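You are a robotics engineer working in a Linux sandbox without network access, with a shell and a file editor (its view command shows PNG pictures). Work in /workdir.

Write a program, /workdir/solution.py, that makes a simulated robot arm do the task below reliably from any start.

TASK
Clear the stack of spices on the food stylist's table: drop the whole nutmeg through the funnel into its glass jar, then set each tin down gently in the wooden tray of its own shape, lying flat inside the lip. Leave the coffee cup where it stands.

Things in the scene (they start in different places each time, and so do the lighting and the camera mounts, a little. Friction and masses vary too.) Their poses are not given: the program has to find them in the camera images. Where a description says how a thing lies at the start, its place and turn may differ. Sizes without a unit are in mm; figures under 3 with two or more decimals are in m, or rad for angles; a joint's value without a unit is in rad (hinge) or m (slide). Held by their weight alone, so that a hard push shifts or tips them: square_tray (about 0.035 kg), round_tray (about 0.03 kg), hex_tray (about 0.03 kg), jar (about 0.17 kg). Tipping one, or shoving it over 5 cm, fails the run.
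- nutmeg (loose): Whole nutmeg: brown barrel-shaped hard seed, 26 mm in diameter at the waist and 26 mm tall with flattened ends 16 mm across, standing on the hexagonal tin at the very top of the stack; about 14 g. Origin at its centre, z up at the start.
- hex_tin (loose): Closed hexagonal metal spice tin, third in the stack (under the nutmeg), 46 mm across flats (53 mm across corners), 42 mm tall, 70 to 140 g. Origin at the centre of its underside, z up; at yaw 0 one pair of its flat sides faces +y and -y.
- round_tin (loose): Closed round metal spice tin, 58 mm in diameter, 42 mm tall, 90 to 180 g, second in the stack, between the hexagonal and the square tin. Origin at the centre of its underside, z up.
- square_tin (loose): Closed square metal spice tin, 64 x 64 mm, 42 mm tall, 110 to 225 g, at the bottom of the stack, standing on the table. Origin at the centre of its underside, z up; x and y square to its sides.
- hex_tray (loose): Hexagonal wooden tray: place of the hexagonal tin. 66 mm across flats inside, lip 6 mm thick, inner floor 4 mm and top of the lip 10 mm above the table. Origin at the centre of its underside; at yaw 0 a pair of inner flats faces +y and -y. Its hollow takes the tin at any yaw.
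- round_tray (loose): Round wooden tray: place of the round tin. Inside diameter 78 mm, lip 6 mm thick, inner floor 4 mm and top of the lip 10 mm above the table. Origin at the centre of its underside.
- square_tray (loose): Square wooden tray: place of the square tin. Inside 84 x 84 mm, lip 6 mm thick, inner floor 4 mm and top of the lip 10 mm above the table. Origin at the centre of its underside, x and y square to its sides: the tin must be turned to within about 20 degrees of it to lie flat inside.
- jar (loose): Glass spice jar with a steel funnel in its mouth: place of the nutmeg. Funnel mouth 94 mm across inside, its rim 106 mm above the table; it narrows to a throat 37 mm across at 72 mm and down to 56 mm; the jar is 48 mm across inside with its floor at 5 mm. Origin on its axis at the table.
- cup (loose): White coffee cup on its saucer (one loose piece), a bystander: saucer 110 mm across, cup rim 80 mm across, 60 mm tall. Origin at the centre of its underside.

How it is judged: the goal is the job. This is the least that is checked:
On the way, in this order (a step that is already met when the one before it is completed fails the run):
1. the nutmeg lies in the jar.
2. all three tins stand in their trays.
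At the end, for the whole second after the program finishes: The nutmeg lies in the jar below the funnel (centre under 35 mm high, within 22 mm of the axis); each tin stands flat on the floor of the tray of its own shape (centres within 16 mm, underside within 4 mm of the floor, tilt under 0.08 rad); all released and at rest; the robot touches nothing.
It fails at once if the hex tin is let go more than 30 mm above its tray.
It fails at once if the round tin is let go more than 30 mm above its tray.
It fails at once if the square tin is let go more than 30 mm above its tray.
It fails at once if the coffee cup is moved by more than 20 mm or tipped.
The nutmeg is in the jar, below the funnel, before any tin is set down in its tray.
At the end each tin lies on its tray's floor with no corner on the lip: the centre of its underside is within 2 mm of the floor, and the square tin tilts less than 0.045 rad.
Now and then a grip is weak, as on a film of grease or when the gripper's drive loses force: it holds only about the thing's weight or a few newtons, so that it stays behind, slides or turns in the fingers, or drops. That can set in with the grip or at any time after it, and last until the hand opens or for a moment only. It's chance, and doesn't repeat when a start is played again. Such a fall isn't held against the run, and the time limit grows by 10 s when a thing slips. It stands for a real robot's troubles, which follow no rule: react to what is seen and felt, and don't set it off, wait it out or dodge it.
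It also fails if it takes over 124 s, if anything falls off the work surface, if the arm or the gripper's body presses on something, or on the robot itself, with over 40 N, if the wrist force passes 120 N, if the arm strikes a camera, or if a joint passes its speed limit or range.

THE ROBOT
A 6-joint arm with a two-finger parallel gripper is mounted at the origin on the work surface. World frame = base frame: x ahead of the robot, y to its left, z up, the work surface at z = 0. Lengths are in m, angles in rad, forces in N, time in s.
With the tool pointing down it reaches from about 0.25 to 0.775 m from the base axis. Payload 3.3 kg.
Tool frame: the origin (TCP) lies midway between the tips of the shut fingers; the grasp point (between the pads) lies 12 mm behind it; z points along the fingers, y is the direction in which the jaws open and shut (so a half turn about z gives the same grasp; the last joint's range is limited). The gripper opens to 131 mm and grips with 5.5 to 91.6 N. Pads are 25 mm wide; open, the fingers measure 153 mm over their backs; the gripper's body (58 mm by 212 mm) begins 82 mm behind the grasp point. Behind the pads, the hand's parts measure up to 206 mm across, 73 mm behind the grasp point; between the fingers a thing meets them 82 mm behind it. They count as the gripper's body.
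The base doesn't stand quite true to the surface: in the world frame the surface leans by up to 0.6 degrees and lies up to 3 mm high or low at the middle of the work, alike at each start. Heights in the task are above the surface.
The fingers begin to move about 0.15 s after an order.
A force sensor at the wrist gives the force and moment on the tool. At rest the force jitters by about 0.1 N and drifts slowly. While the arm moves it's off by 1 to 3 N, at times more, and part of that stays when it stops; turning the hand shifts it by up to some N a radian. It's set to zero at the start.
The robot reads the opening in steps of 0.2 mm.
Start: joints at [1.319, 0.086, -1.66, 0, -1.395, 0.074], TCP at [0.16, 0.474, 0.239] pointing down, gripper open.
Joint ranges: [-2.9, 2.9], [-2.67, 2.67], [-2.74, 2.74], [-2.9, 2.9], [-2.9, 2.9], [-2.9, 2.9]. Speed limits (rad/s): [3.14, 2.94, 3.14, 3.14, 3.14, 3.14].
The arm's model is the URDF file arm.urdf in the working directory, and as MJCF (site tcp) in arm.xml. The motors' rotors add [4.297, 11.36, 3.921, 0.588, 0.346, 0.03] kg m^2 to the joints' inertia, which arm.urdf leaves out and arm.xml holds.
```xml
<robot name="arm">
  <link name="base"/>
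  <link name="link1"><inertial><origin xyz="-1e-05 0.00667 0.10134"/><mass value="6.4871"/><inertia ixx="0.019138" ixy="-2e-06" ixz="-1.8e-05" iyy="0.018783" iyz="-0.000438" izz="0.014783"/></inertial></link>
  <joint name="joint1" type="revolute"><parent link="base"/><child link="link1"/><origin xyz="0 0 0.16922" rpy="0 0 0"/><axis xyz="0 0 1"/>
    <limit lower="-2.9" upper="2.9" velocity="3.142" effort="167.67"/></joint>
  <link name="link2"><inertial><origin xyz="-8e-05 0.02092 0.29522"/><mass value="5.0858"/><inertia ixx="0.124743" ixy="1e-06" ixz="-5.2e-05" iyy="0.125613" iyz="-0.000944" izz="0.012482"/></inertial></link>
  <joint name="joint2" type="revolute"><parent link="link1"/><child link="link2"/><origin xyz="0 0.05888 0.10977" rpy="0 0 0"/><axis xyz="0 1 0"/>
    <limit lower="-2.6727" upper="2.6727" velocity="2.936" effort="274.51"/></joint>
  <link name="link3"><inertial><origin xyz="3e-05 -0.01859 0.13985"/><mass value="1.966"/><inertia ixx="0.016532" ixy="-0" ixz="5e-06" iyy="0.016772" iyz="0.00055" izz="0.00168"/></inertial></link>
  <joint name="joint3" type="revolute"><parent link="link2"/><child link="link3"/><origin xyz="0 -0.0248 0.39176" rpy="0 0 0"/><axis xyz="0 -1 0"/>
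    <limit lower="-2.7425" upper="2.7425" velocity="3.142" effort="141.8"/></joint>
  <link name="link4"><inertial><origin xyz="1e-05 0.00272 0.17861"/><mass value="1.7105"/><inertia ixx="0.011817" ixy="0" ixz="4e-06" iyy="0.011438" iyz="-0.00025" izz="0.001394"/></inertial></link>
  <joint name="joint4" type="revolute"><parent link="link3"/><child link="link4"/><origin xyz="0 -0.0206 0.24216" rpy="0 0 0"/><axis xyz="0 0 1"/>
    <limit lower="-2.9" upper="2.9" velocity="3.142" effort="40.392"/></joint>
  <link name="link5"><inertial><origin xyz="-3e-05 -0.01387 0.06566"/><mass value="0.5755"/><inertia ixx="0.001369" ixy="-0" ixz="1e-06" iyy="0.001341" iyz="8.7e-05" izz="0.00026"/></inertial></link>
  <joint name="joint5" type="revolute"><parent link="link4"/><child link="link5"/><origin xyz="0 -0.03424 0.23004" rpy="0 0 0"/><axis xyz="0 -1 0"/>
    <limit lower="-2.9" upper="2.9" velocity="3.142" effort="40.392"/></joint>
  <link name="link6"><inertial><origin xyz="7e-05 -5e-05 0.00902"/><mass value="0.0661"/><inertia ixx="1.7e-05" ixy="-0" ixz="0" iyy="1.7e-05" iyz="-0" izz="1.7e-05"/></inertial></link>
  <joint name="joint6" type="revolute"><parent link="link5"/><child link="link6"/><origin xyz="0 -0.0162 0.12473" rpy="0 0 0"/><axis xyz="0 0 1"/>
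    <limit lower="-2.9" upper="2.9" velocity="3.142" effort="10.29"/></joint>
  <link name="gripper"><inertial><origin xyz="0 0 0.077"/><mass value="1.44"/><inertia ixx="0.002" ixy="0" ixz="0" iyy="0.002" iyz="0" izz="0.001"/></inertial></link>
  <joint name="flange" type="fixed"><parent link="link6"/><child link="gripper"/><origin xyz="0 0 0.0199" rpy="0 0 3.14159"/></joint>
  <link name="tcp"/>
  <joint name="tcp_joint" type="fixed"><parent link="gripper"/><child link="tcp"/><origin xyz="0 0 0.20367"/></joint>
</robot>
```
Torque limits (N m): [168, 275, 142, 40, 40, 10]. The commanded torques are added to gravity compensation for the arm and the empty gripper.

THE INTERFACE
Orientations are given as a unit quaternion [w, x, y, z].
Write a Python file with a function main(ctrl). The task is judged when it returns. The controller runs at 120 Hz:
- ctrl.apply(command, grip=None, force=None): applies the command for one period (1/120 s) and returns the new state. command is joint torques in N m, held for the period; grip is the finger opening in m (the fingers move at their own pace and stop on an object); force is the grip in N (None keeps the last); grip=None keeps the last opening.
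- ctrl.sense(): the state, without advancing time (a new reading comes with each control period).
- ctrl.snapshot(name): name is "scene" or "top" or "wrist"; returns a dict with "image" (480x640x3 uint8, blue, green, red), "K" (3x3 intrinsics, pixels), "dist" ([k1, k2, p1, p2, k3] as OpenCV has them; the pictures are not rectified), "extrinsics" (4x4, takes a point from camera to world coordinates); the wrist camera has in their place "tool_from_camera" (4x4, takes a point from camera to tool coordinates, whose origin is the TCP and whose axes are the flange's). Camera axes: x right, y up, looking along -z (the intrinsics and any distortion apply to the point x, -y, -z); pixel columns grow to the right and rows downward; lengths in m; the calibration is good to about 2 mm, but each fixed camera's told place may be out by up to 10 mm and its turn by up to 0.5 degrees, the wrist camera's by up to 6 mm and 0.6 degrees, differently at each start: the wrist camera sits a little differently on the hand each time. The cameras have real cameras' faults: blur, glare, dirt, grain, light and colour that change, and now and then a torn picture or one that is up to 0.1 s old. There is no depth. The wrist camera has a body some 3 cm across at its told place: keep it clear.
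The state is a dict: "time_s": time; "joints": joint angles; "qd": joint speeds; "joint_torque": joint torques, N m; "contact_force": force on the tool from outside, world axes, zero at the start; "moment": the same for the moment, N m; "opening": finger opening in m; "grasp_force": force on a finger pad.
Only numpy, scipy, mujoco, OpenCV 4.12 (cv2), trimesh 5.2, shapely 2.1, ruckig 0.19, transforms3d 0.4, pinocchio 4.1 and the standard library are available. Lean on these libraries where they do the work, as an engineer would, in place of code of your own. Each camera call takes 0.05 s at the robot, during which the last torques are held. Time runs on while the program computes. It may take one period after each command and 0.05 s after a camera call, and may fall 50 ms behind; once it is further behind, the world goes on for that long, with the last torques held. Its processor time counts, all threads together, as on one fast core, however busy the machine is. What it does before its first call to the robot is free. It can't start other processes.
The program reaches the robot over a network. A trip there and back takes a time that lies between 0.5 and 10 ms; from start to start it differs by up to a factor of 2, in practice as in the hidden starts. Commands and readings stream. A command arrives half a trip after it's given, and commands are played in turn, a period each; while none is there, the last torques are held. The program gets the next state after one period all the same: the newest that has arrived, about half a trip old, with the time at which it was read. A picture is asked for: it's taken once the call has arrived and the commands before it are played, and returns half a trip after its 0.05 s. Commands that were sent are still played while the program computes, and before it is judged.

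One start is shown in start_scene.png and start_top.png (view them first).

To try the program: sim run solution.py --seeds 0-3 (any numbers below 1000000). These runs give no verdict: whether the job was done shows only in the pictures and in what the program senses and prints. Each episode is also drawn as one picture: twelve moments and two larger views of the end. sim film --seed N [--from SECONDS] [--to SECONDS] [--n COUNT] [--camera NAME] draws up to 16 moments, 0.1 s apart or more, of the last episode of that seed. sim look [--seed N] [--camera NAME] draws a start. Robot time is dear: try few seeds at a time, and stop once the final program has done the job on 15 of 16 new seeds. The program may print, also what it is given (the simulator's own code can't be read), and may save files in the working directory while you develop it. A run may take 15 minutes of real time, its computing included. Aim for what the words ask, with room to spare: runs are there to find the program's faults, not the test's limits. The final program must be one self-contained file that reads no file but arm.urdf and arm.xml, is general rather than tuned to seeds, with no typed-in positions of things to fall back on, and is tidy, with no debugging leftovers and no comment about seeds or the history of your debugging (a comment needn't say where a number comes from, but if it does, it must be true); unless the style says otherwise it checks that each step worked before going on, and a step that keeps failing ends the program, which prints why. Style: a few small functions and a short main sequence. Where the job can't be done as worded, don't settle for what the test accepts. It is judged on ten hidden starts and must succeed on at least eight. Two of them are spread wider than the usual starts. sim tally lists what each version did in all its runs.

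View /workdir/start_scene.png

View /workdir/start_top.png

```bash
cd /workdir; ls -la; cat arm.xml; sim --help; nproc; python3 --version
```

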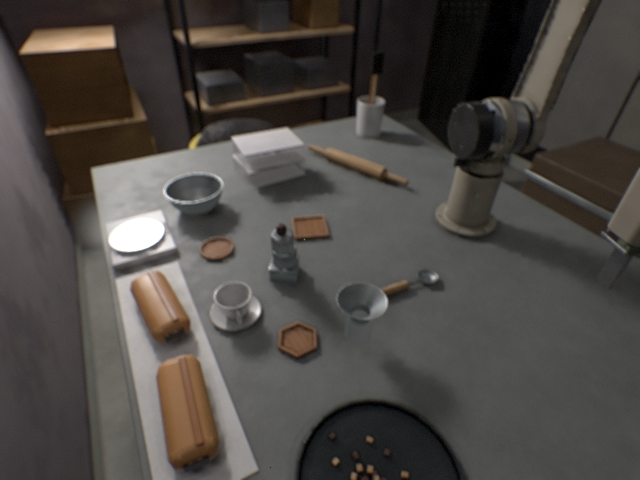

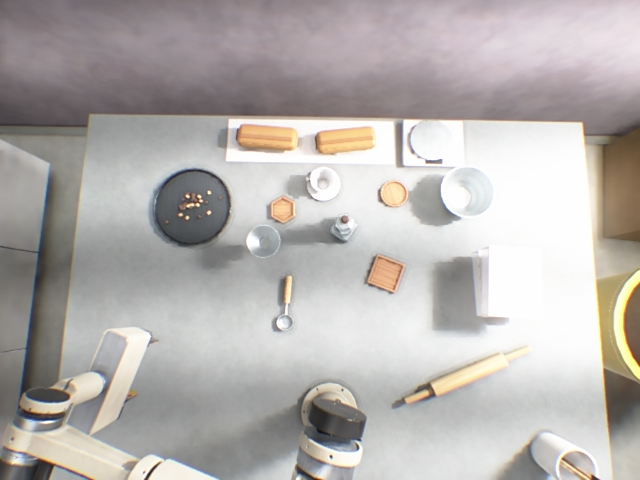

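```text
total 672
drwxr-xr-x  3 agent agent   4096 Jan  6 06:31 .
drwxr-xr-x 23 root  root    4096 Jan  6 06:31 ..
-rw-r--r--  1 agent agent   3051 Jan  1  1970 arm.urdf
-rw-r--r--  1 agent agent   2087 Jan  1  1970 arm.xml
drwxr-xr-x  2 agent agent   4096 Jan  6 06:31 pics
-rw-r--r--  1 agent agent 365981 Jan  1  1970 start_scene.png
-rw-r--r--  1 agent agent 297472 Jan  1  1970 start_top.png
<mujoco model="arm">
  <compiler angle="radian" eulerseq="XYZ"/>
  <worldbody>
    <body name="link1" pos="0 0 0.16922" euler="0 0 0">
      <joint name="joint1" axis="0 0 1" range="-2.9 2.9" armature="4.3"/>
      <inertial pos="-1e-05 0.00667 0.10134" mass="6.4871" fullinertia="0.019138 0.018783 0.014783 -2e-06 -1.8e-05 -0.000438"/>
      <body name="link2" pos="0 0.05888 0.10977" euler="0 0 0">
        <joint name="joint2" axis="0 1 0" range="-2.6727 2.6727" armature="11.4"/>
        <inertial pos="-8e-05 0.02092 0.29522" mass="5.0858" fullinertia="0.124743 0.125613 0.012482 1e-06 -5.2e-05 -0.000944"/>
        <body name="link3" pos="0 -0.0248 0.39176" euler="0 0 0">
          <joint name="joint3" axis="0 -1 0" range="-2.7425 2.7425" armature="3.92"/>
          <inertial pos="3e-05 -0.01859 0.13985" mass="1.966" fullinertia="0.016532 0.016772 0.00168 -0 5e-06 0.00055"/>
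          <body name="link4" pos="0 -0.0206 0.24216" euler="0 0 0">
            <joint name="joint4" axis="0 0 1" range="-2.9 2.9" armature="0.588"/>
            <inertial pos="1e-05 0.00272 0.17861" mass="1.7105" fullinertia="0.011817 0.011438 0.001394 0 4e-06 -0.00025"/>
            <body name="link5" pos="0 -0.03424 0.23004" euler="0 0 0">
              <joint name="joint5" axis="0 -1 0" range="-2.9 2.9" armature="0.346"/>
              <inertial pos="-3e-05 -0.01387 0.06566" mass="0.5755" fullinertia="0.001369 0.001341 0.00026 -0 1e-06 8.7e-05"/>
              <body name="link6" pos="0 -0.0162 0.12473" euler="0 0 0">
                <joint name="joint6" axis="0 0 1" range="-2.9 2.9" armature="0.0303"/>
                <inertial pos="7e-05 -5e-05 0.00902" mass="0.0661" fullinertia="1.7e-05 1.7e-05 1.7e-05 -0 0 -0"/>
                <body name="gripper" pos="0 0 0.0199" euler="0 0 3.14159">
                  <inertial pos="0 0 0.077" mass="1.44" diaginertia="0.002 0.002 0.001"/>
                  <site name="tcp" pos="0 0 0.20367"/>
                </body>
              </body>
            </body>
          </body>
        </body>
      </body>
    </body>
  </worldbody>
</mujoco>usage: sim [-h] {run,look,film,tally} ...

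positional arguments:
  {run,look,film,tally}

options:
  -h, --help            show this help message and exit
4
Python 3.13.15
```

```bash
cd /workdir; sim run --help; sim look --help; sim film --help; for s in 1 2 3 4 5 6; do sim look --seed $s --camera top; done; ls pics
```

```text
usage: sim run [-h] [--seeds SEEDS] [--film] program

positional arguments:
  program

options:
  -h, --help     show this help message and exit
  --seeds SEEDS
  --film
usage: sim look [-h] [--seed SEED] [--camera CAMERA]

options:
  -h, --help       show this help message and exit
  --seed SEED
  --camera CAMERA
usage: sim film [-h] [--seed SEED] [--from START] [--to STOP] [--n N]
                [--camera CAMERA]

options:
  -h, --help       show this help message and exit
  --seed SEED
  --from START
  --to STOP
  --n N
  --camera CAMERA
picture: /workdir/pics/look_1.png
picture: /workdir/pics/look_2.png
picture: /workdir/pics/look_3.png
picture: /workdir/pics/look_4.png
picture: /workdir/pics/look_5.png
picture: /workdir/pics/look_6.png
look_1.png
look_2.png
look_3.png
look_4.png
look_5.png
look_6.png
```

```bash
cd /workdir; python3 -c "
import cv2,numpy as np
im=[cv2.imread(f'pics/look_{s}.png') for s in range(1,7)]
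print(im[0].shape)
cv2.imwrite('pics/m.png',np.vstack([np.hstack(im[i:i+2]) for i in (0,2,4)]))"
```

View /workdir/pics/m.png

```text
(480, 640, 3)
```

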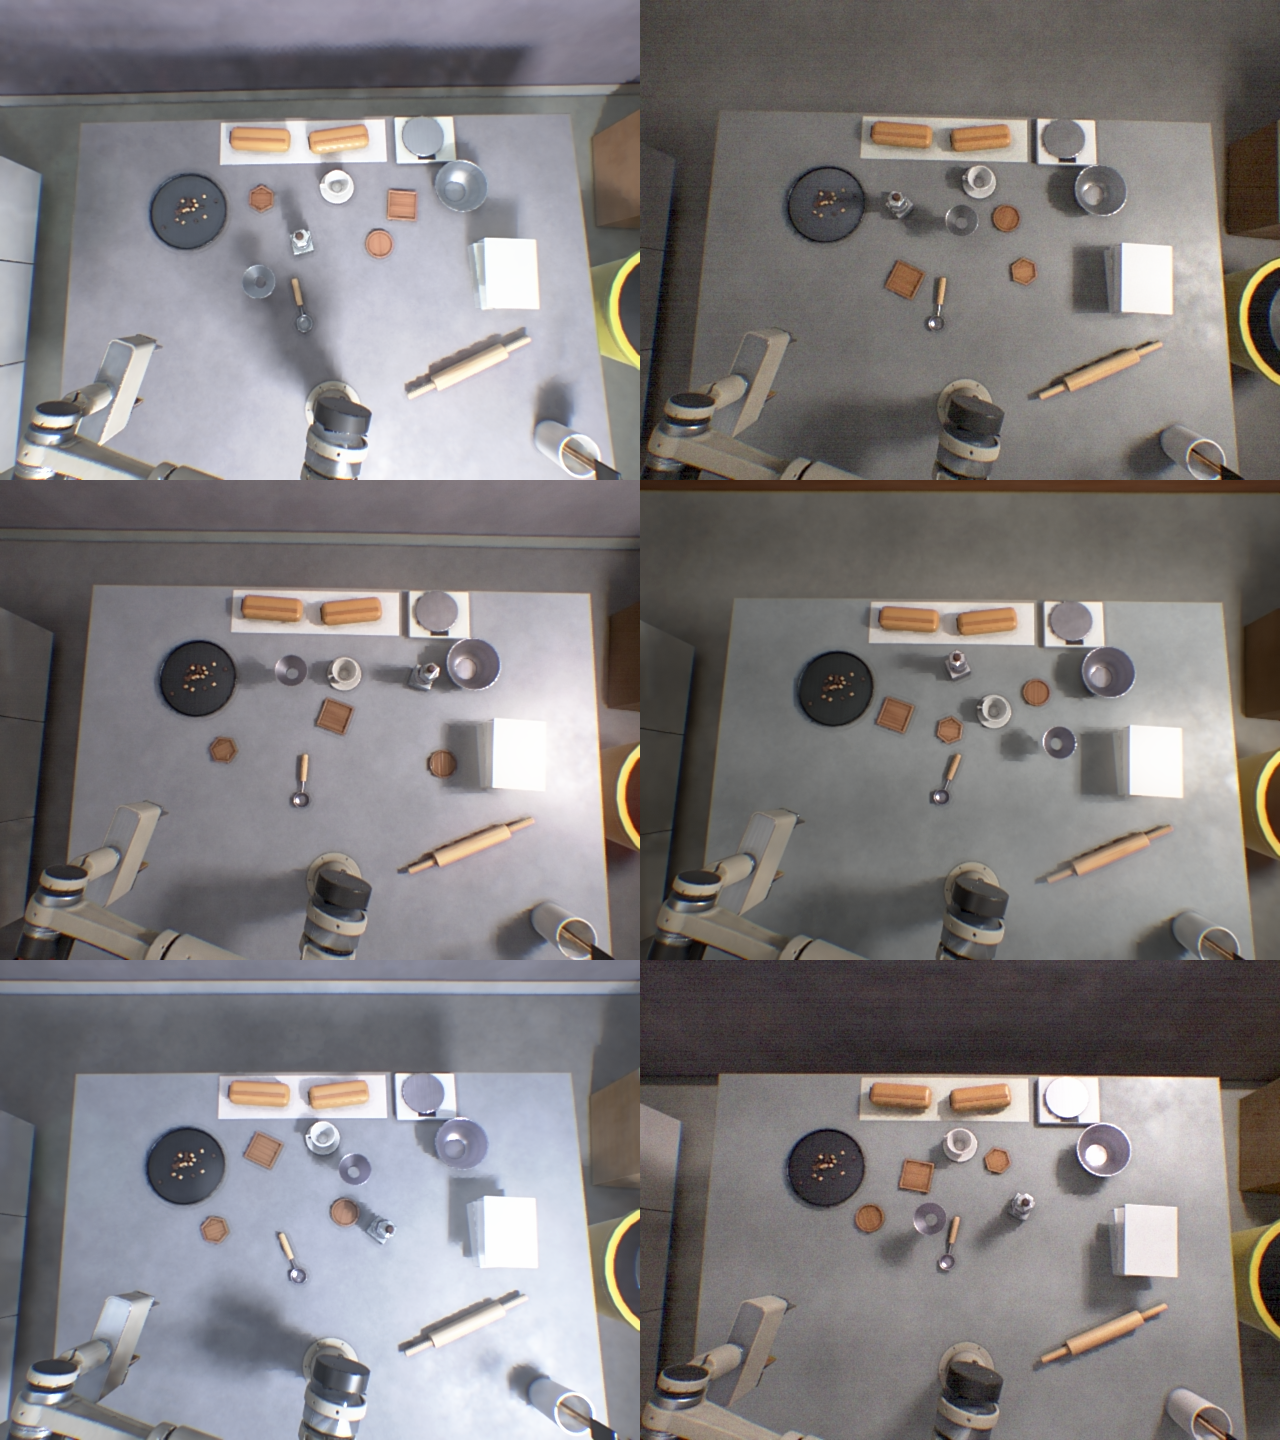

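```bash
cd /workdir; mkdir -p dev data; cat > dev/probe0.py <<'E'
import numpy as np, mujoco, cv2, pickle, time, os
def main(ctrl):
    np.set_printoptions(precision=4,suppress=True,linewidth=150)
    s=ctrl.sense(); print(s)
    m=mujoco.MjModel.from_xml_path('arm.xml'); d=mujoco.MjData(m)
    d.qpos[:]=s['joints']; mujoco.mj_forward(m,d); print(d.site_xpos,d.site_xmat.reshape(3,3))
    for n in ('top','scene','wrist'):
        p=ctrl.snapshot(n); print(n,{k:v for k,v in p.items() if k!='image'}, ctrl.sense()['time_s'])
        cv2.imwrite(f'data/p0_{n}.png',p['image'])
    for i in range(60): s=ctrl.apply(np.zeros(6))
    print(s, os.getcwd(), os.listdir('.'))
E
sim run dev/probe0.py --seeds 1; ls data pics
```

```text
seed 1: ran (1.97 s)
  peaks (forces smoothed over 0.04 s; joint_speed as a share of its limit): {'wrist_N': 0.02, 'joint_speed': 0.0}
  printed:
    {'time_s': 0.0, 'joints': array([ 1.319 ,  0.0865, -1.6608,  0.0001, -1.3952,  0.074 ]), 'qd': array([-0.0002,  0.0002, -0.001 , -0.0001,  0.0013,  0.001 ]), 'joint_torque': array([ -0.137 , -22.1795,  19.1137,  -1.0103,   0.0304,   0.0267]), 'contact_force': array([0., 0., 0.]), 'moment': array([0.0092, 0.0061, 0.0035]), 'grasp_force': 0.0, 'opening': 0.1312}
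    [[0.1599 0.4735 0.2381]] [[ 0.3201  0.9474 -0.0003]
     [ 0.9474 -0.3201 -0.0008]
     [-0.0009 -0.     -1.    ]]
    top {'K': array([[391.58,   0.  , 319.92],
           [  0.  , 391.13, 238.51],
           [  0.  ,   0.  ,   1.  ]]), 'dist': array([-0.0539,  0.0591, -0.0008,  0.0007, -0.0192]), 'extrinsics': array([[-0.0199,  0.9897, -0.1414,  0.3433],
           [-0.9998, -0.0206, -0.0037,  0.0376],
           [-0.0066,  0.1413,  0.9899,  1.2578],
           [ 0.    ,  0.    ,  0.    ,  1.    ]])} 0.0583
    scene {'K': array([[393.61,   0.  , 317.26],
           [  0.  , 393.09, 241.02],
           [  0.  ,   0.  ,   1.  ]]), 'dist': array([-0.0497,  0.0598, -0.0006,  0.0012, -0.021 ]), 'extrinsics': array([[-0.8739, -0.3021,  0.3809,  0.8261],
           [ 0.486 , -0.5628,  0.6686,  0.6122],
           [ 0.0124,  0.7694,  0.6387,  0.6297],
           [ 0.    ,  0.    ,  0.    ,  1.    ]])} 0.1167
    wrist {'K': array([[268.5133,   0.    , 319.5   ],
           [  0.    , 268.5133, 239.5   ],
           [  0.    ,   0.    ,   1.    ]]), 'dist': array([0., 0., 0., 0., 0.]), 'tool_from_camera': array([[ 0.0005,  0.9633,  0.2684,  0.081 ],
           [ 1.    , -0.0007,  0.0007, -0.0112],
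           [ 0.0009,  0.2684, -0.9633, -0.1841],
           [ 0.    ,  0.    ,  0.    ,  1.    ]])} 0.1667
    {'time_s': 0.6667, 'joints': array([ 1.319 ,  0.0865, -1.6608,  0.0001, -1.3952,  0.074 ]), 'qd': array([ 0.0003,  0.0007, -0.0003, -0.    ,  0.0005,  0.0005]), 'joint_torque': array([ -0.1887, -22.26  ,  19.1583,  -1.0103,  -0.0292,   0.013 ]), 'contact_force': array([-0.1238,  0.0729,  0.0074]), 'moment': array([ 0.0063, -0.0095,  0.0013]), 'grasp_force': 0.0, 'opening': 0.1312} /workdir ['start_scene.png', 'dev', 'arm.xml', 'data', 'pics', 'arm.urdf', 'start_top.png']
seed 1 drawn, picture: /workdir/pics/film_1_1.png
1 run
data:
p0_scene.png
p0_top.png
p0_wrist.png

pics:
film_1_1.png
look_1.png
look_2.png
look_3.png
look_4.png
look_5.png
look_6.png
m.png
```

View /workdir/data/p0_wrist.png

View /workdir/pics/film_1_1.png

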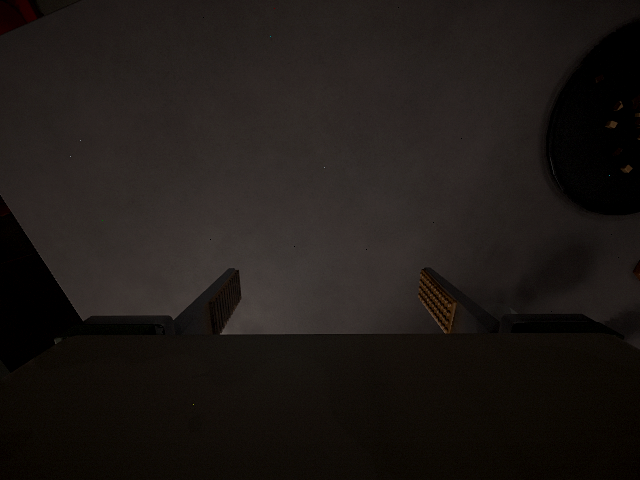

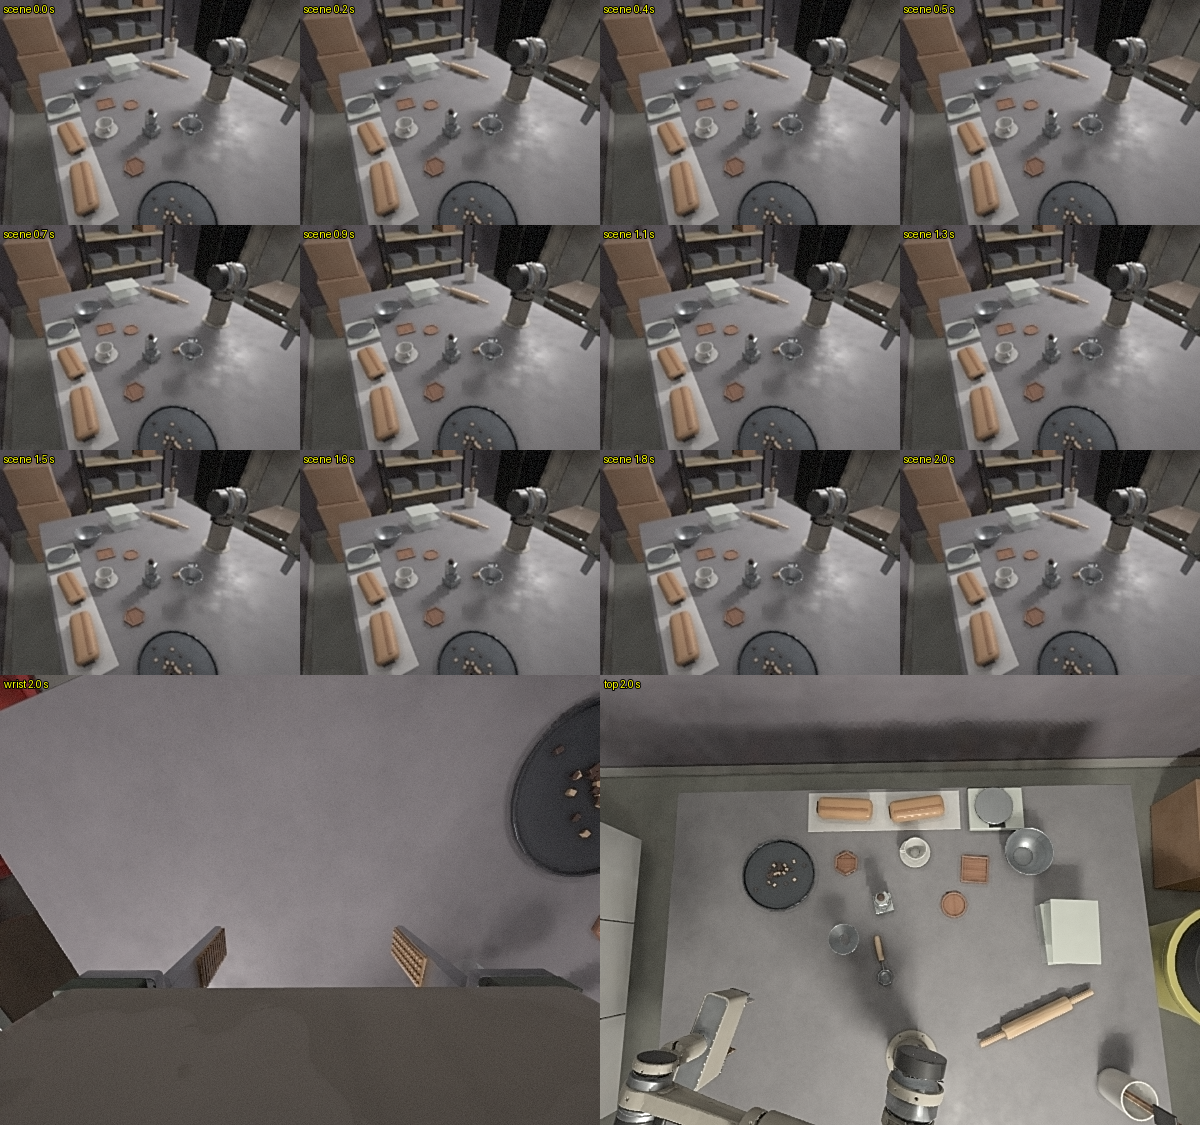

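```bash
cd /workdir; cat > dev/probe1.py <<'E'
import numpy as np, mujoco, cv2, pickle, time, os
from scipy.spatial.transform import Rotation
DT=1/120
def tool_rotation(yaw,pitch=0):
    return Rotation.from_euler('ZYX',[yaw,pitch,np.pi]).as_matrix()
class Arm:
    def __init__(s,ctrl):
        s.ctrl=ctrl; s.m=mujoco.MjModel.from_xml_path('arm.xml'); s.m.opt.gravity[:]=0; s.d=mujoco.MjData(s.m)
        s.state=ctrl.sense(); s.q=s.state['joints'].copy(); s.qd=np.zeros(6); s.bias=np.zeros(6)
        T=s.fk(s.q); s.pose=np.r_[T[:3,3],np.arctan2(T[1,0],T[0,0]),0]; s.log=[]; s.grip=0.131
        s.q=s.ik(s.pose,s.q)
    def fk(s,q):
        s.d.qpos[:]=q; mujoco.mj_kinematics(s.m,s.d); T=np.eye(4); T[:3,:3]=s.d.site_xmat[0].reshape(3,3); T[:3,3]=s.d.site_xpos[0]; return T
    def ik(s,pose,q,n=2):
        R=tool_rotation(*pose[3:]); J=np.zeros((6,6))
        for _ in range(n):
            T=s.fk(q); mujoco.mj_comPos(s.m,s.d); mujoco.mj_jacSite(s.m,s.d,J[:3],J[3:],0)
            e=np.r_[pose[:3]-T[:3,3],cv2.Rodrigues(R@T[:3,:3].T)[0].ravel()]
            q=q+np.linalg.solve(J.T@J+1e-6*np.eye(6),J.T@e)
        return q
    def step(s,pose):
        q=s.ik(pose,s.q); qd=(q-s.q)/DT; qdd=(qd-s.qd)/DT
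        e=s.q-1.0*DT*s.qd-s.state['joints']; ed=s.qd-s.state['qd']
        w=np.array([22,22,22,26,26,40.])
        s.bias+=e*w**3*0.25*DT
        s.d.qpos[:]=s.state['joints']; s.d.qvel[:]=qd; s.d.qacc[:]=qdd+w*w*e+1.6*w*ed+s.bias
        mujoco.mj_inverse(s.m,s.d)
        s.q,s.qd,s.pose=q,qd,pose
        s.state=s.ctrl.apply(s.d.qfrc_inverse.copy(),grip=s.grip)
        st=s.state
        s.log.append(np.r_[st['time_s'],q,st['joints'],s.d.qfrc_inverse,st['contact_force'],s.fk(st['joints'])[:3,3]-pose[:3],st['qd']])
    def move(s,goal,v=0.35):
        a=s.pose.copy(); dl=np.array(goal)-a
        T=max(0.4,1.875*np.linalg.norm(dl[:3])/v/1.3,1.875*abs(dl[3])/1.8)
        n=int(T/DT)
        for u in np.arange(1,n+1)/n: s.step(a+dl*u**3*(10-15*u+6*u*u))
    def hold(s,t):
        for _ in range(int(t/DT)): s.step(s.pose)
def main(ctrl):
    a=Arm(ctrl); V=[]
    def snap(n):
        p=ctrl.snapshot(n); a.state=ctrl.sense(); p['name']=n; p['tool']=a.fk(a.state['joints']); p['t']=a.state['time_s']; V.append(p); a.hold(0.05)
    for n in ('top','scene','top','scene'): snap(n)
    for g in [(0.48,0.2,0.24,1.57,0),(0.42,0.12,0.26,0.2,0),(0.52,0,0.2,0,0),(0.42,-0.12,0.26,-0.2,0),(0.5,-0.18,0.24,-1.57,0),(0.55,0.0,0.22,-2.6,0)]:
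        a.move(g); a.hold(0.25); snap('wrist'); snap('wrist')
    t=time.process_time()
    while time.process_time()-t<0.5: pass
    a.hold(0.5)
    k=len([f for f in os.listdir('data') if f.startswith('s1_')])
    pickle.dump((V,np.array(a.log)),open(f'data/s1_{int(abs(V[0]["extrinsics"][0,3])*1e6)}.pkl','wb')); print(int(abs(V[0]["extrinsics"][0,3])*1e6))
E
sim run dev/probe1.py --seeds 1-2; ls data
```

```text
seed 1: ran (12.39 s, 0.29 s of it while the program computed)
  peaks (forces smoothed over 0.04 s; joint_speed as a share of its limit): {'wrist_N': 3.42, 'joint_speed': 0.77}
  printed:
    343292
seed 2: ran (12.41 s, 0.29 s of it while the program computed)
  peaks (forces smoothed over 0.04 s; joint_speed as a share of its limit): {'wrist_N': 3.39, 'joint_speed': 0.77}
  printed:
    358300
seed 1 drawn, picture: /workdir/pics/film_3_1.png
seed 2 drawn, picture: /workdir/pics/film_3_2.png
2 run
p0_scene.png
p0_top.png
p0_wrist.png
s1_343292.pkl
s1_358300.pkl
```

```bash
cd /workdir; python3 -c "
import pickle,cv2,numpy as np
np.set_printoptions(precision=2,suppress=True,linewidth=170)
for k,f in enumerate(['343292','358300']):
    V,L=pickle.load(open(f'data/s1_{f}.pkl','rb'))
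    im=[v['image'] for v in V if v['name']=='wrist'][1::2]
    print([i.mean().round() for i in im], V[4]['tool_from_camera'])
    cv2.imwrite(f'pics/w{k}.png',np.vstack([np.hstack([i[:350] for i in im[j:j+2]]) for j in (0,2,4)]))
    if k==0:
      for r in L[::20]: print(r[0].round(2),r[22:25]*1e3,(r[1:7]-r[7:13])*1e3,r[13:19],r[19:22])
"; python3 -c "import matplotlib"
```

View /workdir/pics/w0.png

View /workdir/pics/w1.png

```text
[np.float64(32.0), np.float64(30.0), np.float64(30.0), np.float64(29.0), np.float64(31.0), np.float64(31.0)] [[ 0.    0.96  0.27  0.08]
 [ 1.   -0.    0.   -0.01]
 [ 0.    0.27 -0.96 -0.18]
 [ 0.    0.    0.    1.  ]]
0.07 [-0. -0.  0.] [ 0.08 -0.78 -0.85 -0.12  0.95  0.1 ] [ 0.09 -4.48 -1.7  -0.05  0.22  0.01] [-0.01  0.04  0.  ]
0.42 [0. 0. 0.] [ 0.08 -0.78 -0.85 -0.12  0.95  0.1 ] [ 0.61 -9.6  -3.25 -0.08  0.45  0.01] [ 0.18  0.19 -0.09]
0.58 [-1.18  0.8   0.28] [-2.6  -1.16 -1.85 -0.14  1.06 -5.12] [-14.6  -18.88  -9.61  -0.64   0.61  -0.44] [-0.89  1.36  0.26]
0.75 [-1.71  0.73  0.15] [-3.65 -1.38 -1.81 -0.14  1.82 -4.65] [-16.15 -21.02  -9.45  -0.77   1.28  -0.5 ] [-0.58  1.38 -1.57]
0.92 [-2.39  0.91  0.05] [-5.22 -1.85 -2.04 -0.14  2.78 -7.26] [-18.43 -16.37  -7.9   -0.93   2.22  -0.61] [-1.82  0.83 -0.64]
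1.08 [-2.8   2.27 -0.01] [ -7.42  -1.55  -1.56  -0.14   0.34 -10.14] [-18.36  -6.29  -4.62  -0.92   1.84  -0.67] [-2.12  1.09  0.63]
1.25 [-3.05  2.8  -0.04] [ -8.8   -0.17  -0.09  -0.12  -0.44 -11.55] [-14.71   1.08  -2.18  -0.92   1.76  -0.68] [-0.18  0.61  0.12]
1.42 [-4.16  1.37 -0.75] [ -8.3    5.03   6.67  -0.1   -1.19 -10.82] [-9.08 29.17 12.89 -0.86  1.75 -0.63] [ 1.25 -0.39 -0.19]
1.58 [-2.32  2.12 -0.29] [-6.34  3.71  4.47 -0.09 -2.8  -8.24] [-3.82 17.39  8.3  -0.73  0.55 -0.54] [ 0.17  1.14 -1.39]
1.75 [-0.05  2.09 -0.1 ] [-3.57  2.52  2.93 -0.08 -5.93 -4.87] [-0.81  8.72  5.42 -0.62 -1.7  -0.44] [ 0.42 -0.07 -0.58]
1.92 [ 0.35  0.9  -0.07] [-1.17  1.23  1.49 -0.08 -3.66 -1.77] [-0.86  4.66  3.73 -0.66 -1.97 -0.36] [ 1.01 -0.49  0.66]
2.08 [ 0.14 -0.12  0.  ] [ 0.38  0.03  0.03 -0.09 -0.28  0.25] [-3.45  7.57  4.42 -0.78 -1.95 -0.33] [ 0.89  0.16 -0.09]
2.25 [ 0.19 -0.22 -0.01] [ 0.62 -0.31 -0.33 -0.11  0.1   0.51] [-6.78 12.27  6.2  -0.98 -1.93 -0.32] [ 0.09  0.13 -0.15]
2.42 [ 0.19 -0.23 -0.01] [ 0.63 -0.31 -0.33 -0.12  0.11  0.51] [-5.24 10.35  5.6  -0.95 -1.91 -0.28] [ 0.07  0.19 -0.11]
2.7 [ 0.22 -0.17 -0.03] [ 0.57 -0.45 -0.46 -0.11  0.09  1.33] [-4.3   3.86  3.7  -0.99 -1.95 -0.13] [-0.04  0.29 -0.04]
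2.87 [1.26 1.29 0.42] [-1.06 -3.67 -4.98 -0.12  0.92  9.36] [ -9.18 -24.55 -11.69  -1.14  -2.03   0.57] [0.69 1.34 0.07]
3.03 [0.93 1.06 0.24] [-0.99 -2.56 -3.32 -0.12  0.16 10.09] [ -8.64 -21.08  -8.77  -1.19  -2.09   0.71] [ 0.86  0.06 -0.14]
3.2 [ 0.68  0.97 -0.14] [-1.11 -2.47 -2.31 -0.12 -0.27 13.73] [ -8.57 -18.95  -8.12  -1.25  -2.03   0.78] [ 1.46  0.36 -1.57]
3.37 [ 0.68  0.99 -0.24] [-1.24 -2.61 -2.15 -0.11 -0.44 14.42] [ -8.07 -15.05  -6.78  -1.27  -2.     0.74] [-1.04 -0.45 -1.04]
3.53 [ 0.59  0.88 -0.23] [-1.19 -2.24 -1.71 -0.12 -0.53 11.94] [ -7.42 -10.84  -5.55  -1.28  -1.95   0.63] [-3.17 -0.16 -0.35]
3.7 [ 0.35  0.58 -0.16] [-0.84 -1.39 -0.98 -0.11 -0.37  7.2 ] [-6.2  -6.25 -5.09 -1.32 -1.86  0.47] [-0.74 -0.75 -0.98]
3.87 [ 0.11  0.21 -0.06] [-0.28 -0.44 -0.28 -0.11 -0.17  2.04] [-5.56 -5.94 -4.91 -1.33 -1.85  0.33] [-0.86 -0.21 -0.51]
4.03 [-0.07 -0.02 -0.  ] [ 0.07  0.16  0.14 -0.11  0.03 -0.85] [ -6.78 -10.21  -6.18  -1.45  -1.89   0.32] [-0.48 -0.05 -0.05]
4.2 [-0.09 -0.05  0.  ] [ 0.13  0.23  0.19 -0.11  0.06 -0.87] [ -6.86 -11.4   -6.18  -1.49  -1.91   0.29] [-0.38  0.09 -0.04]
4.43 [-0.04 -0.18  0.02] [ 0.13  0.22  0.19  0.28  0.06 -0.87] [ -6.44 -10.6   -5.88  -1.3   -1.89   0.21] [-0.37  0.17  0.  ]
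4.67 [-2.64 -0.03  0.9 ] [-2.2   4.05  1.89  0.24  5.41 -6.07] [-28.46  52.69   4.32  -1.82   2.26  -0.33] [-0.84  1.62  1.44]
4.83 [-5.41  1.81  0.5 ] [-7.02  6.41  5.29  0.25  8.64 -4.29] [-18.09  42.98  13.03  -1.57   2.45  -0.4 ] [-1.33  1.41  0.7 ]
5.0 [-2.67  2.74  1.24] [-6.4   6.27  4.09  0.33  3.08 -1.18] [ 3.61 -6.63  5.37 -0.72  1.39 -0.36] [-0.09 -2.3   0.56]
5.17 [-0.48  0.32  0.34] [-0.9   1.75  1.27  0.33  0.12  0.18] [  5.12 -19.19  -0.03  -0.49   1.35  -0.35] [ 0.85 -2.01 -0.56]
5.33 [ 0.42 -0.77 -0.25] [ 1.36 -1.11 -0.68  0.29 -0.51  0.35] [-5.95  9.41  5.79 -0.72  1.89 -0.33] [-0.46  0.25 -0.08]
5.56 [ 0.43 -0.77 -0.26] [ 1.35 -1.16 -0.72  0.28 -0.51  0.35] [-3.33  5.46  5.37 -0.44  1.68 -0.3 ] [-0.34  0.18  0.11]
5.78 [ 1.94  0.5  -0.35] [-0.86 -3.6  -3.29  0.24 -1.96  0.1 ] [-21.3  -59.34 -15.6   -0.95  -0.49  -0.3 ] [ 1.28  2.33 -1.31]
5.95 [ 5.65  2.7  -0.55] [-5.44 -6.54 -5.78  0.24 -9.4  -1.16] [-22.46 -40.08  -9.31  -0.74  -2.98  -0.39] [-0.43  1.82 -1.64]
6.12 [ 3.24  2.88 -1.27] [-7.21 -6.05 -3.17  0.32 -4.4  -2.12] [-4.77  8.19 -1.97  0.11 -1.74 -0.41] [-0.89  0.43  0.49]
6.28 [ 0.81  1.07 -0.58] [-3.02 -1.64 -0.24  0.36 -1.19 -0.67] [ 8.62 14.39 -4.62  0.69 -1.18 -0.34] [-1.93 -2.02  1.03]
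6.45 [-0.55 -0.47  0.15] [1.07 0.87 0.53 0.29 0.6  0.5 ] [ -5.72 -10.33  -6.42   0.26  -1.86  -0.34] [-0.5  -0.09 -0.09]
6.62 [-0.59 -0.59  0.2 ] [1.37 1.   0.54 0.28 0.62 0.49] [-4.2  -7.06 -5.23  0.46 -1.69 -0.29] [-0.48  0.12 -0.04]
6.9 [-0.62 -0.57  0.21] [1.33 1.11 0.62 0.28 0.64 1.02] [-1.91  2.74 -3.09  0.65 -1.36 -0.18] [-0.49  0.17 -0.08]
7.07 [-2.4   0.9  -0.78] [-1.18  2.97  4.48  0.28  2.29  9.79] [-10.25  22.59  11.65   0.44   0.08   0.56] [-0.58  0.26 -0.36]
7.23 [-3.37  1.29 -0.28] [-1.52  2.3   2.85  0.28  7.15  9.82] [-8.62 22.3   8.91  0.65  2.6   0.71] [-1.35 -0.19 -0.89]
7.4 [-1.54  0.77  0.18] [-1.1   2.68  2.31  0.28  2.34 13.69] [-8.   20.06  9.11  0.77  1.95  0.78] [-1.16 -0.69  0.29]
7.57 [-1.01  0.62  0.23] [-0.95  2.95  2.59  0.29  0.46 14.72] [-7.35 16.12  8.11  0.94  1.92  0.76] [-1.53 -0.4  -0.37]
7.73 [-0.85  0.5   0.23] [-0.73  2.63  2.38  0.29  0.17 12.51] [-6.9  11.    6.27  1.08  1.87  0.64] [-1.27 -0.58  1.51]
7.9 [-0.59  0.27  0.14] [-0.4   1.69  1.62  0.29  0.09  7.78] [-6.19  6.09  4.91  1.25  1.81  0.48] [-0.7   0.3   0.33]
8.07 [-0.23  0.03  0.05] [-0.13  0.59  0.58  0.29  0.05  2.38] [-6.15  5.36  4.24  1.39  1.85  0.34] [-1.11  1.61 -0.27]
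8.23 [ 0.03 -0.15  0.01] [ 0.08 -0.17 -0.18  0.29  0.   -0.86] [-6.6  10.    5.73  1.55  1.92  0.31] [-0.42  0.82 -0.19]
8.4 [ 0.1  -0.01 -0.01] [ 0.08 -0.25 -0.28 -0.19  0.01 -0.91] [-6.95 11.49  6.37  1.32  1.93  0.29] [-0.45  0.74  0.11]
8.63 [ 0.1  -0.01 -0.01] [ 0.08 -0.24 -0.28 -0.2   0.01 -0.91] [-6.87 11.05  5.5   1.27  1.92  0.21] [-0.7   0.73  0.14]
8.87 [-0.3  -1.46  0.16] [ 3.06 -0.48 -0.93 -0.39  0.43  5.33] [16.97  4.96  0.84  1.7   2.18  0.62] [-1.34 -0.95  0.13]
9.03 [ 0.64 -3.01  0.94] [ 5.8  -2.2  -4.61 -0.88  0.92 13.89] [ 18.45 -10.87  -8.39   1.44   1.99   0.91] [-0.79 -1.57 -0.41]
9.2 [-0.26 -2.79  0.81] [ 5.86  0.39 -1.38 -0.9   0.59 21.17] [13.91 18.77 -3.97  0.93  2.03  1.  ] [0.52 0.47 1.08]
9.37 [-2.07 -2.55 -0.44] [ 5.59  3.25  4.6  -0.93 -0.42 20.08] [ 6.54 18.47 12.72  0.01  1.93  0.83] [-0.9  -0.13 -0.43]
9.53 [-1.51 -1.58 -0.67] [ 3.45  1.87  3.54 -0.96 -0.13 11.51] [ 0.65  8.92  5.9  -0.62  1.84  0.5 ] [-0.78  2.25 -0.42]
9.7 [-0.37 -0.03 -0.15] [ 0.6   0.52  0.83 -0.95  0.01  1.21] [ 0.24  6.02  4.48 -1.09  1.83  0.26] [0.58 1.69 0.42]
9.87 [ 0.03  0.66 -0.06] [-0.63 -0.16 -0.15 -0.92 -0.02 -2.03] [ 6.87 12.16  6.4  -1.31  1.96  0.3 ] [-0.26  0.64  0.06]
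10.03 [ 0.06  0.53 -0.05] [-0.7  -0.22 -0.2  -0.4  -0.01 -2.03] [ 5.13 12.41  6.25 -1.31  1.93  0.13] [-0.3   0.66  0.  ]
10.61 [ 0.08  0.36 -0.02] [-0.71 -0.22 -0.2   0.11 -0.01 -2.02] [ 3.66 10.47  5.75 -1.37  1.89 -0.04] [-0.34  0.77  0.08]
10.78 [ 0.09  0.35 -0.02] [-0.7  -0.23 -0.21  0.12 -0.01 -2.03] [ 2.05  9.42  5.45 -1.38  1.9  -0.21] [-0.28  0.63 -0.04]
10.94 [ 0.09  0.35 -0.02] [-0.7  -0.22 -0.2   0.11 -0.02 -2.03] [ 0.24  8.42  5.06 -1.36  1.87 -0.38] [-0.36  0.7   0.22]
[np.float64(67.0), np.float64(71.0), np.float64(70.0), np.float64(75.0), np.float64(76.0), np.float64(79.0)] [[ 0.    0.96  0.27  0.08]
 [ 1.   -0.    0.   -0.01]
 [ 0.    0.27 -0.96 -0.18]
 [ 0.    0.    0.    1.  ]]
Traceback (most recent call last):
  File "<string>", line 1, in <module>
    import matplotlib
ModuleNotFoundError: No module named 'matplotlib'
```

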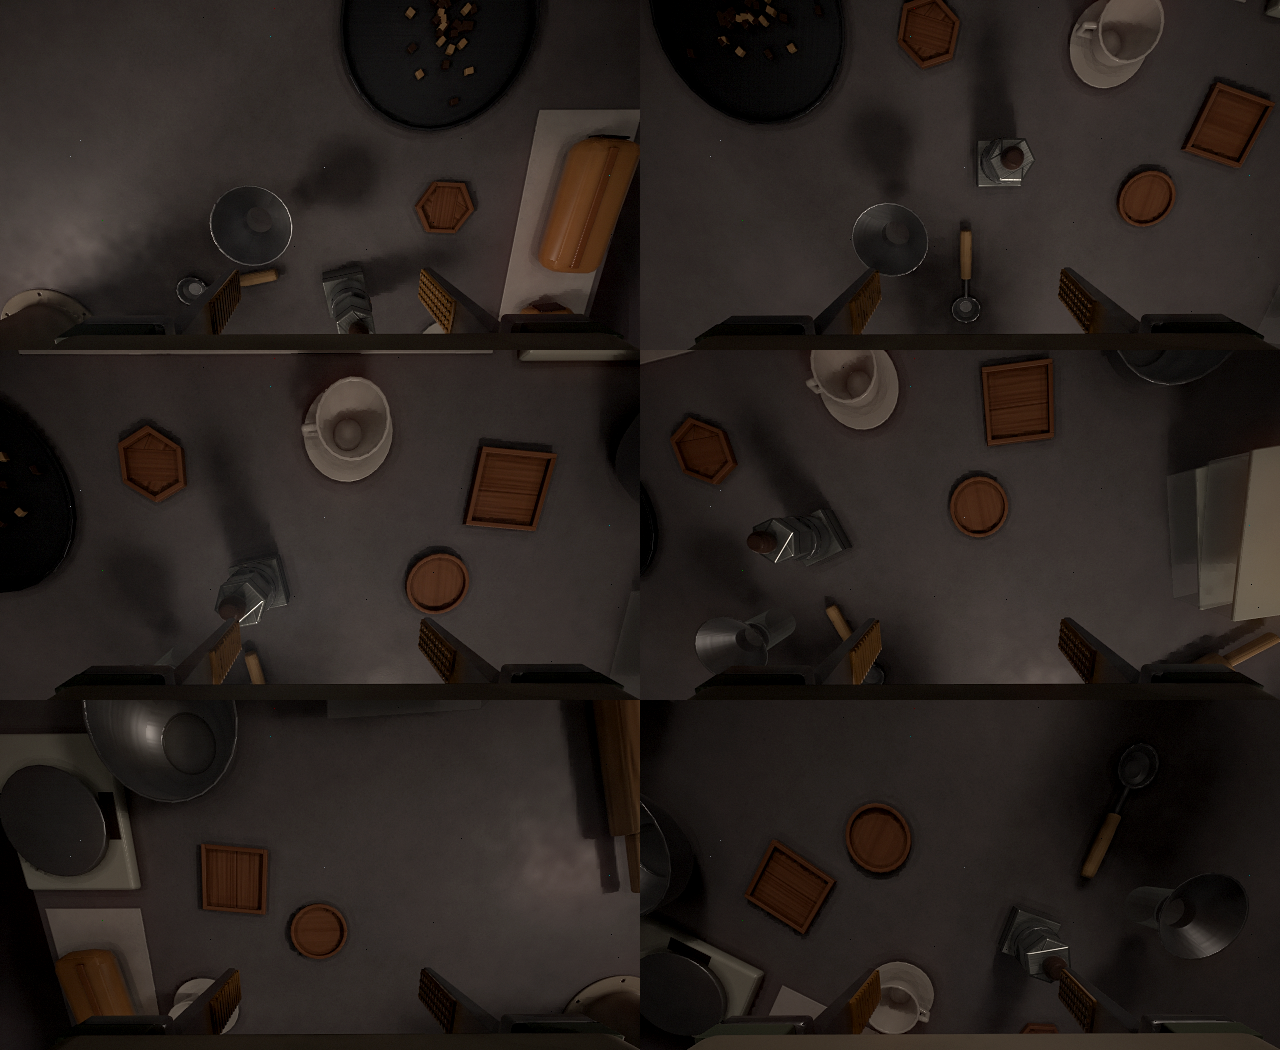

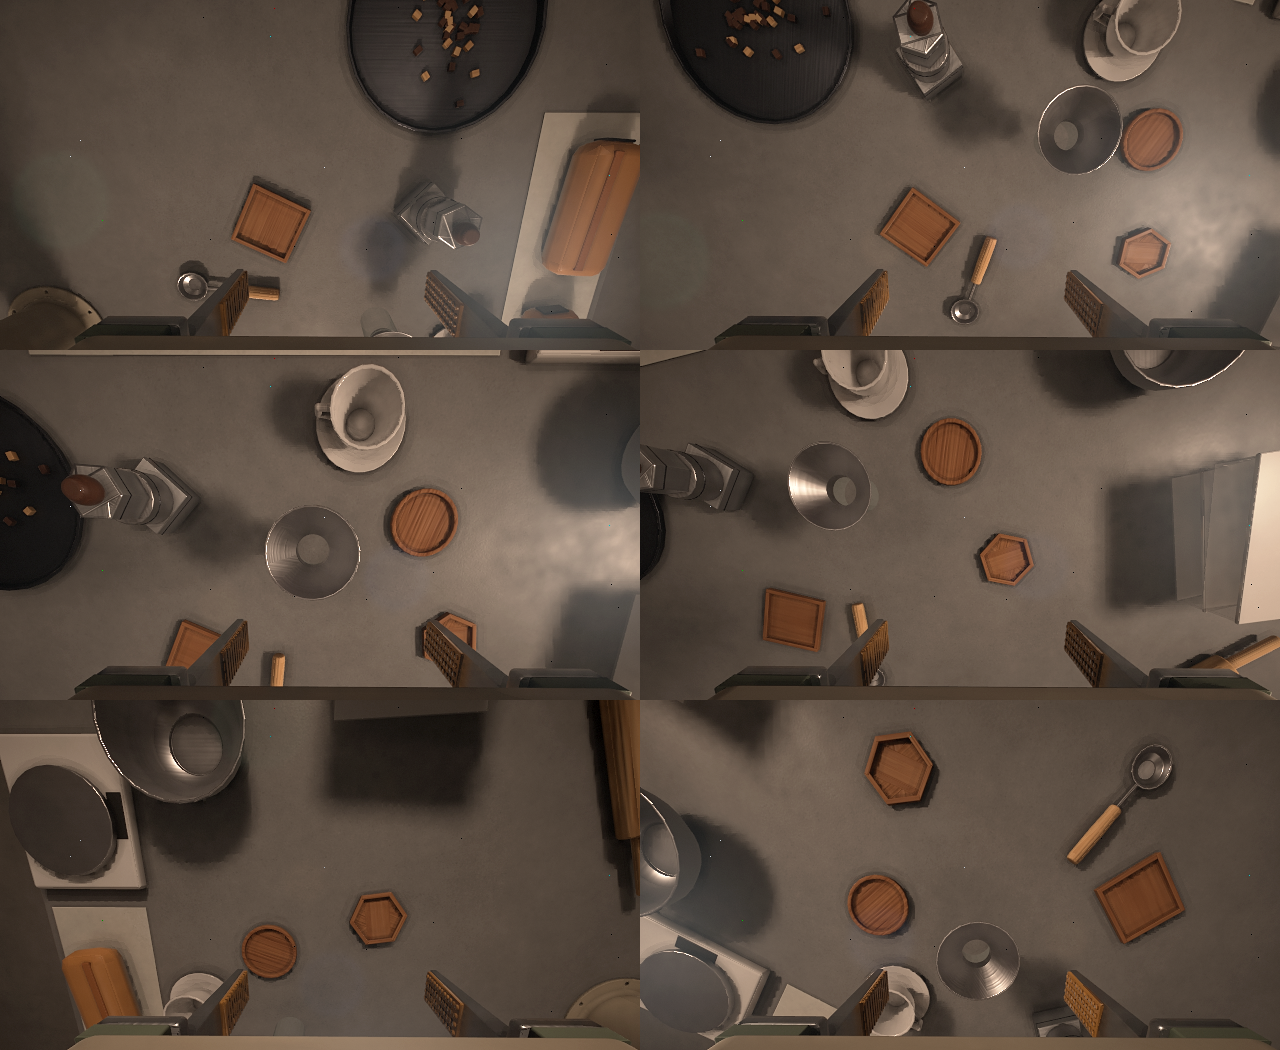

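```bash
cd /workdir; python3 -c "
import cv2,numpy as np
a=cv2.imread('pics/w0.png');b=cv2.imread('pics/w1.png')
def c(i,x,y,g):
    return cv2.resize(cv2.convertScaleAbs(i[y-60:y+60,x-60:x+60],alpha=g),None,fx=3.5,fy=3.5,interpolation=cv2.INTER_CUBIC)
cv2.imwrite('pics/z.png',np.vstack([np.hstack([c(a,1005,160,3),c(a,800,540,3),c(a,1035,940,3)]),np.hstack([c(b,440,215,1.6),c(b,135,495,1.6),c(b,925,60,1.6)]),np.hstack([c(a,1200,915,3),c(b,312,550,1.6),c(b,362,420,1.6)])]))"
```

View /workdir/pics/z.png

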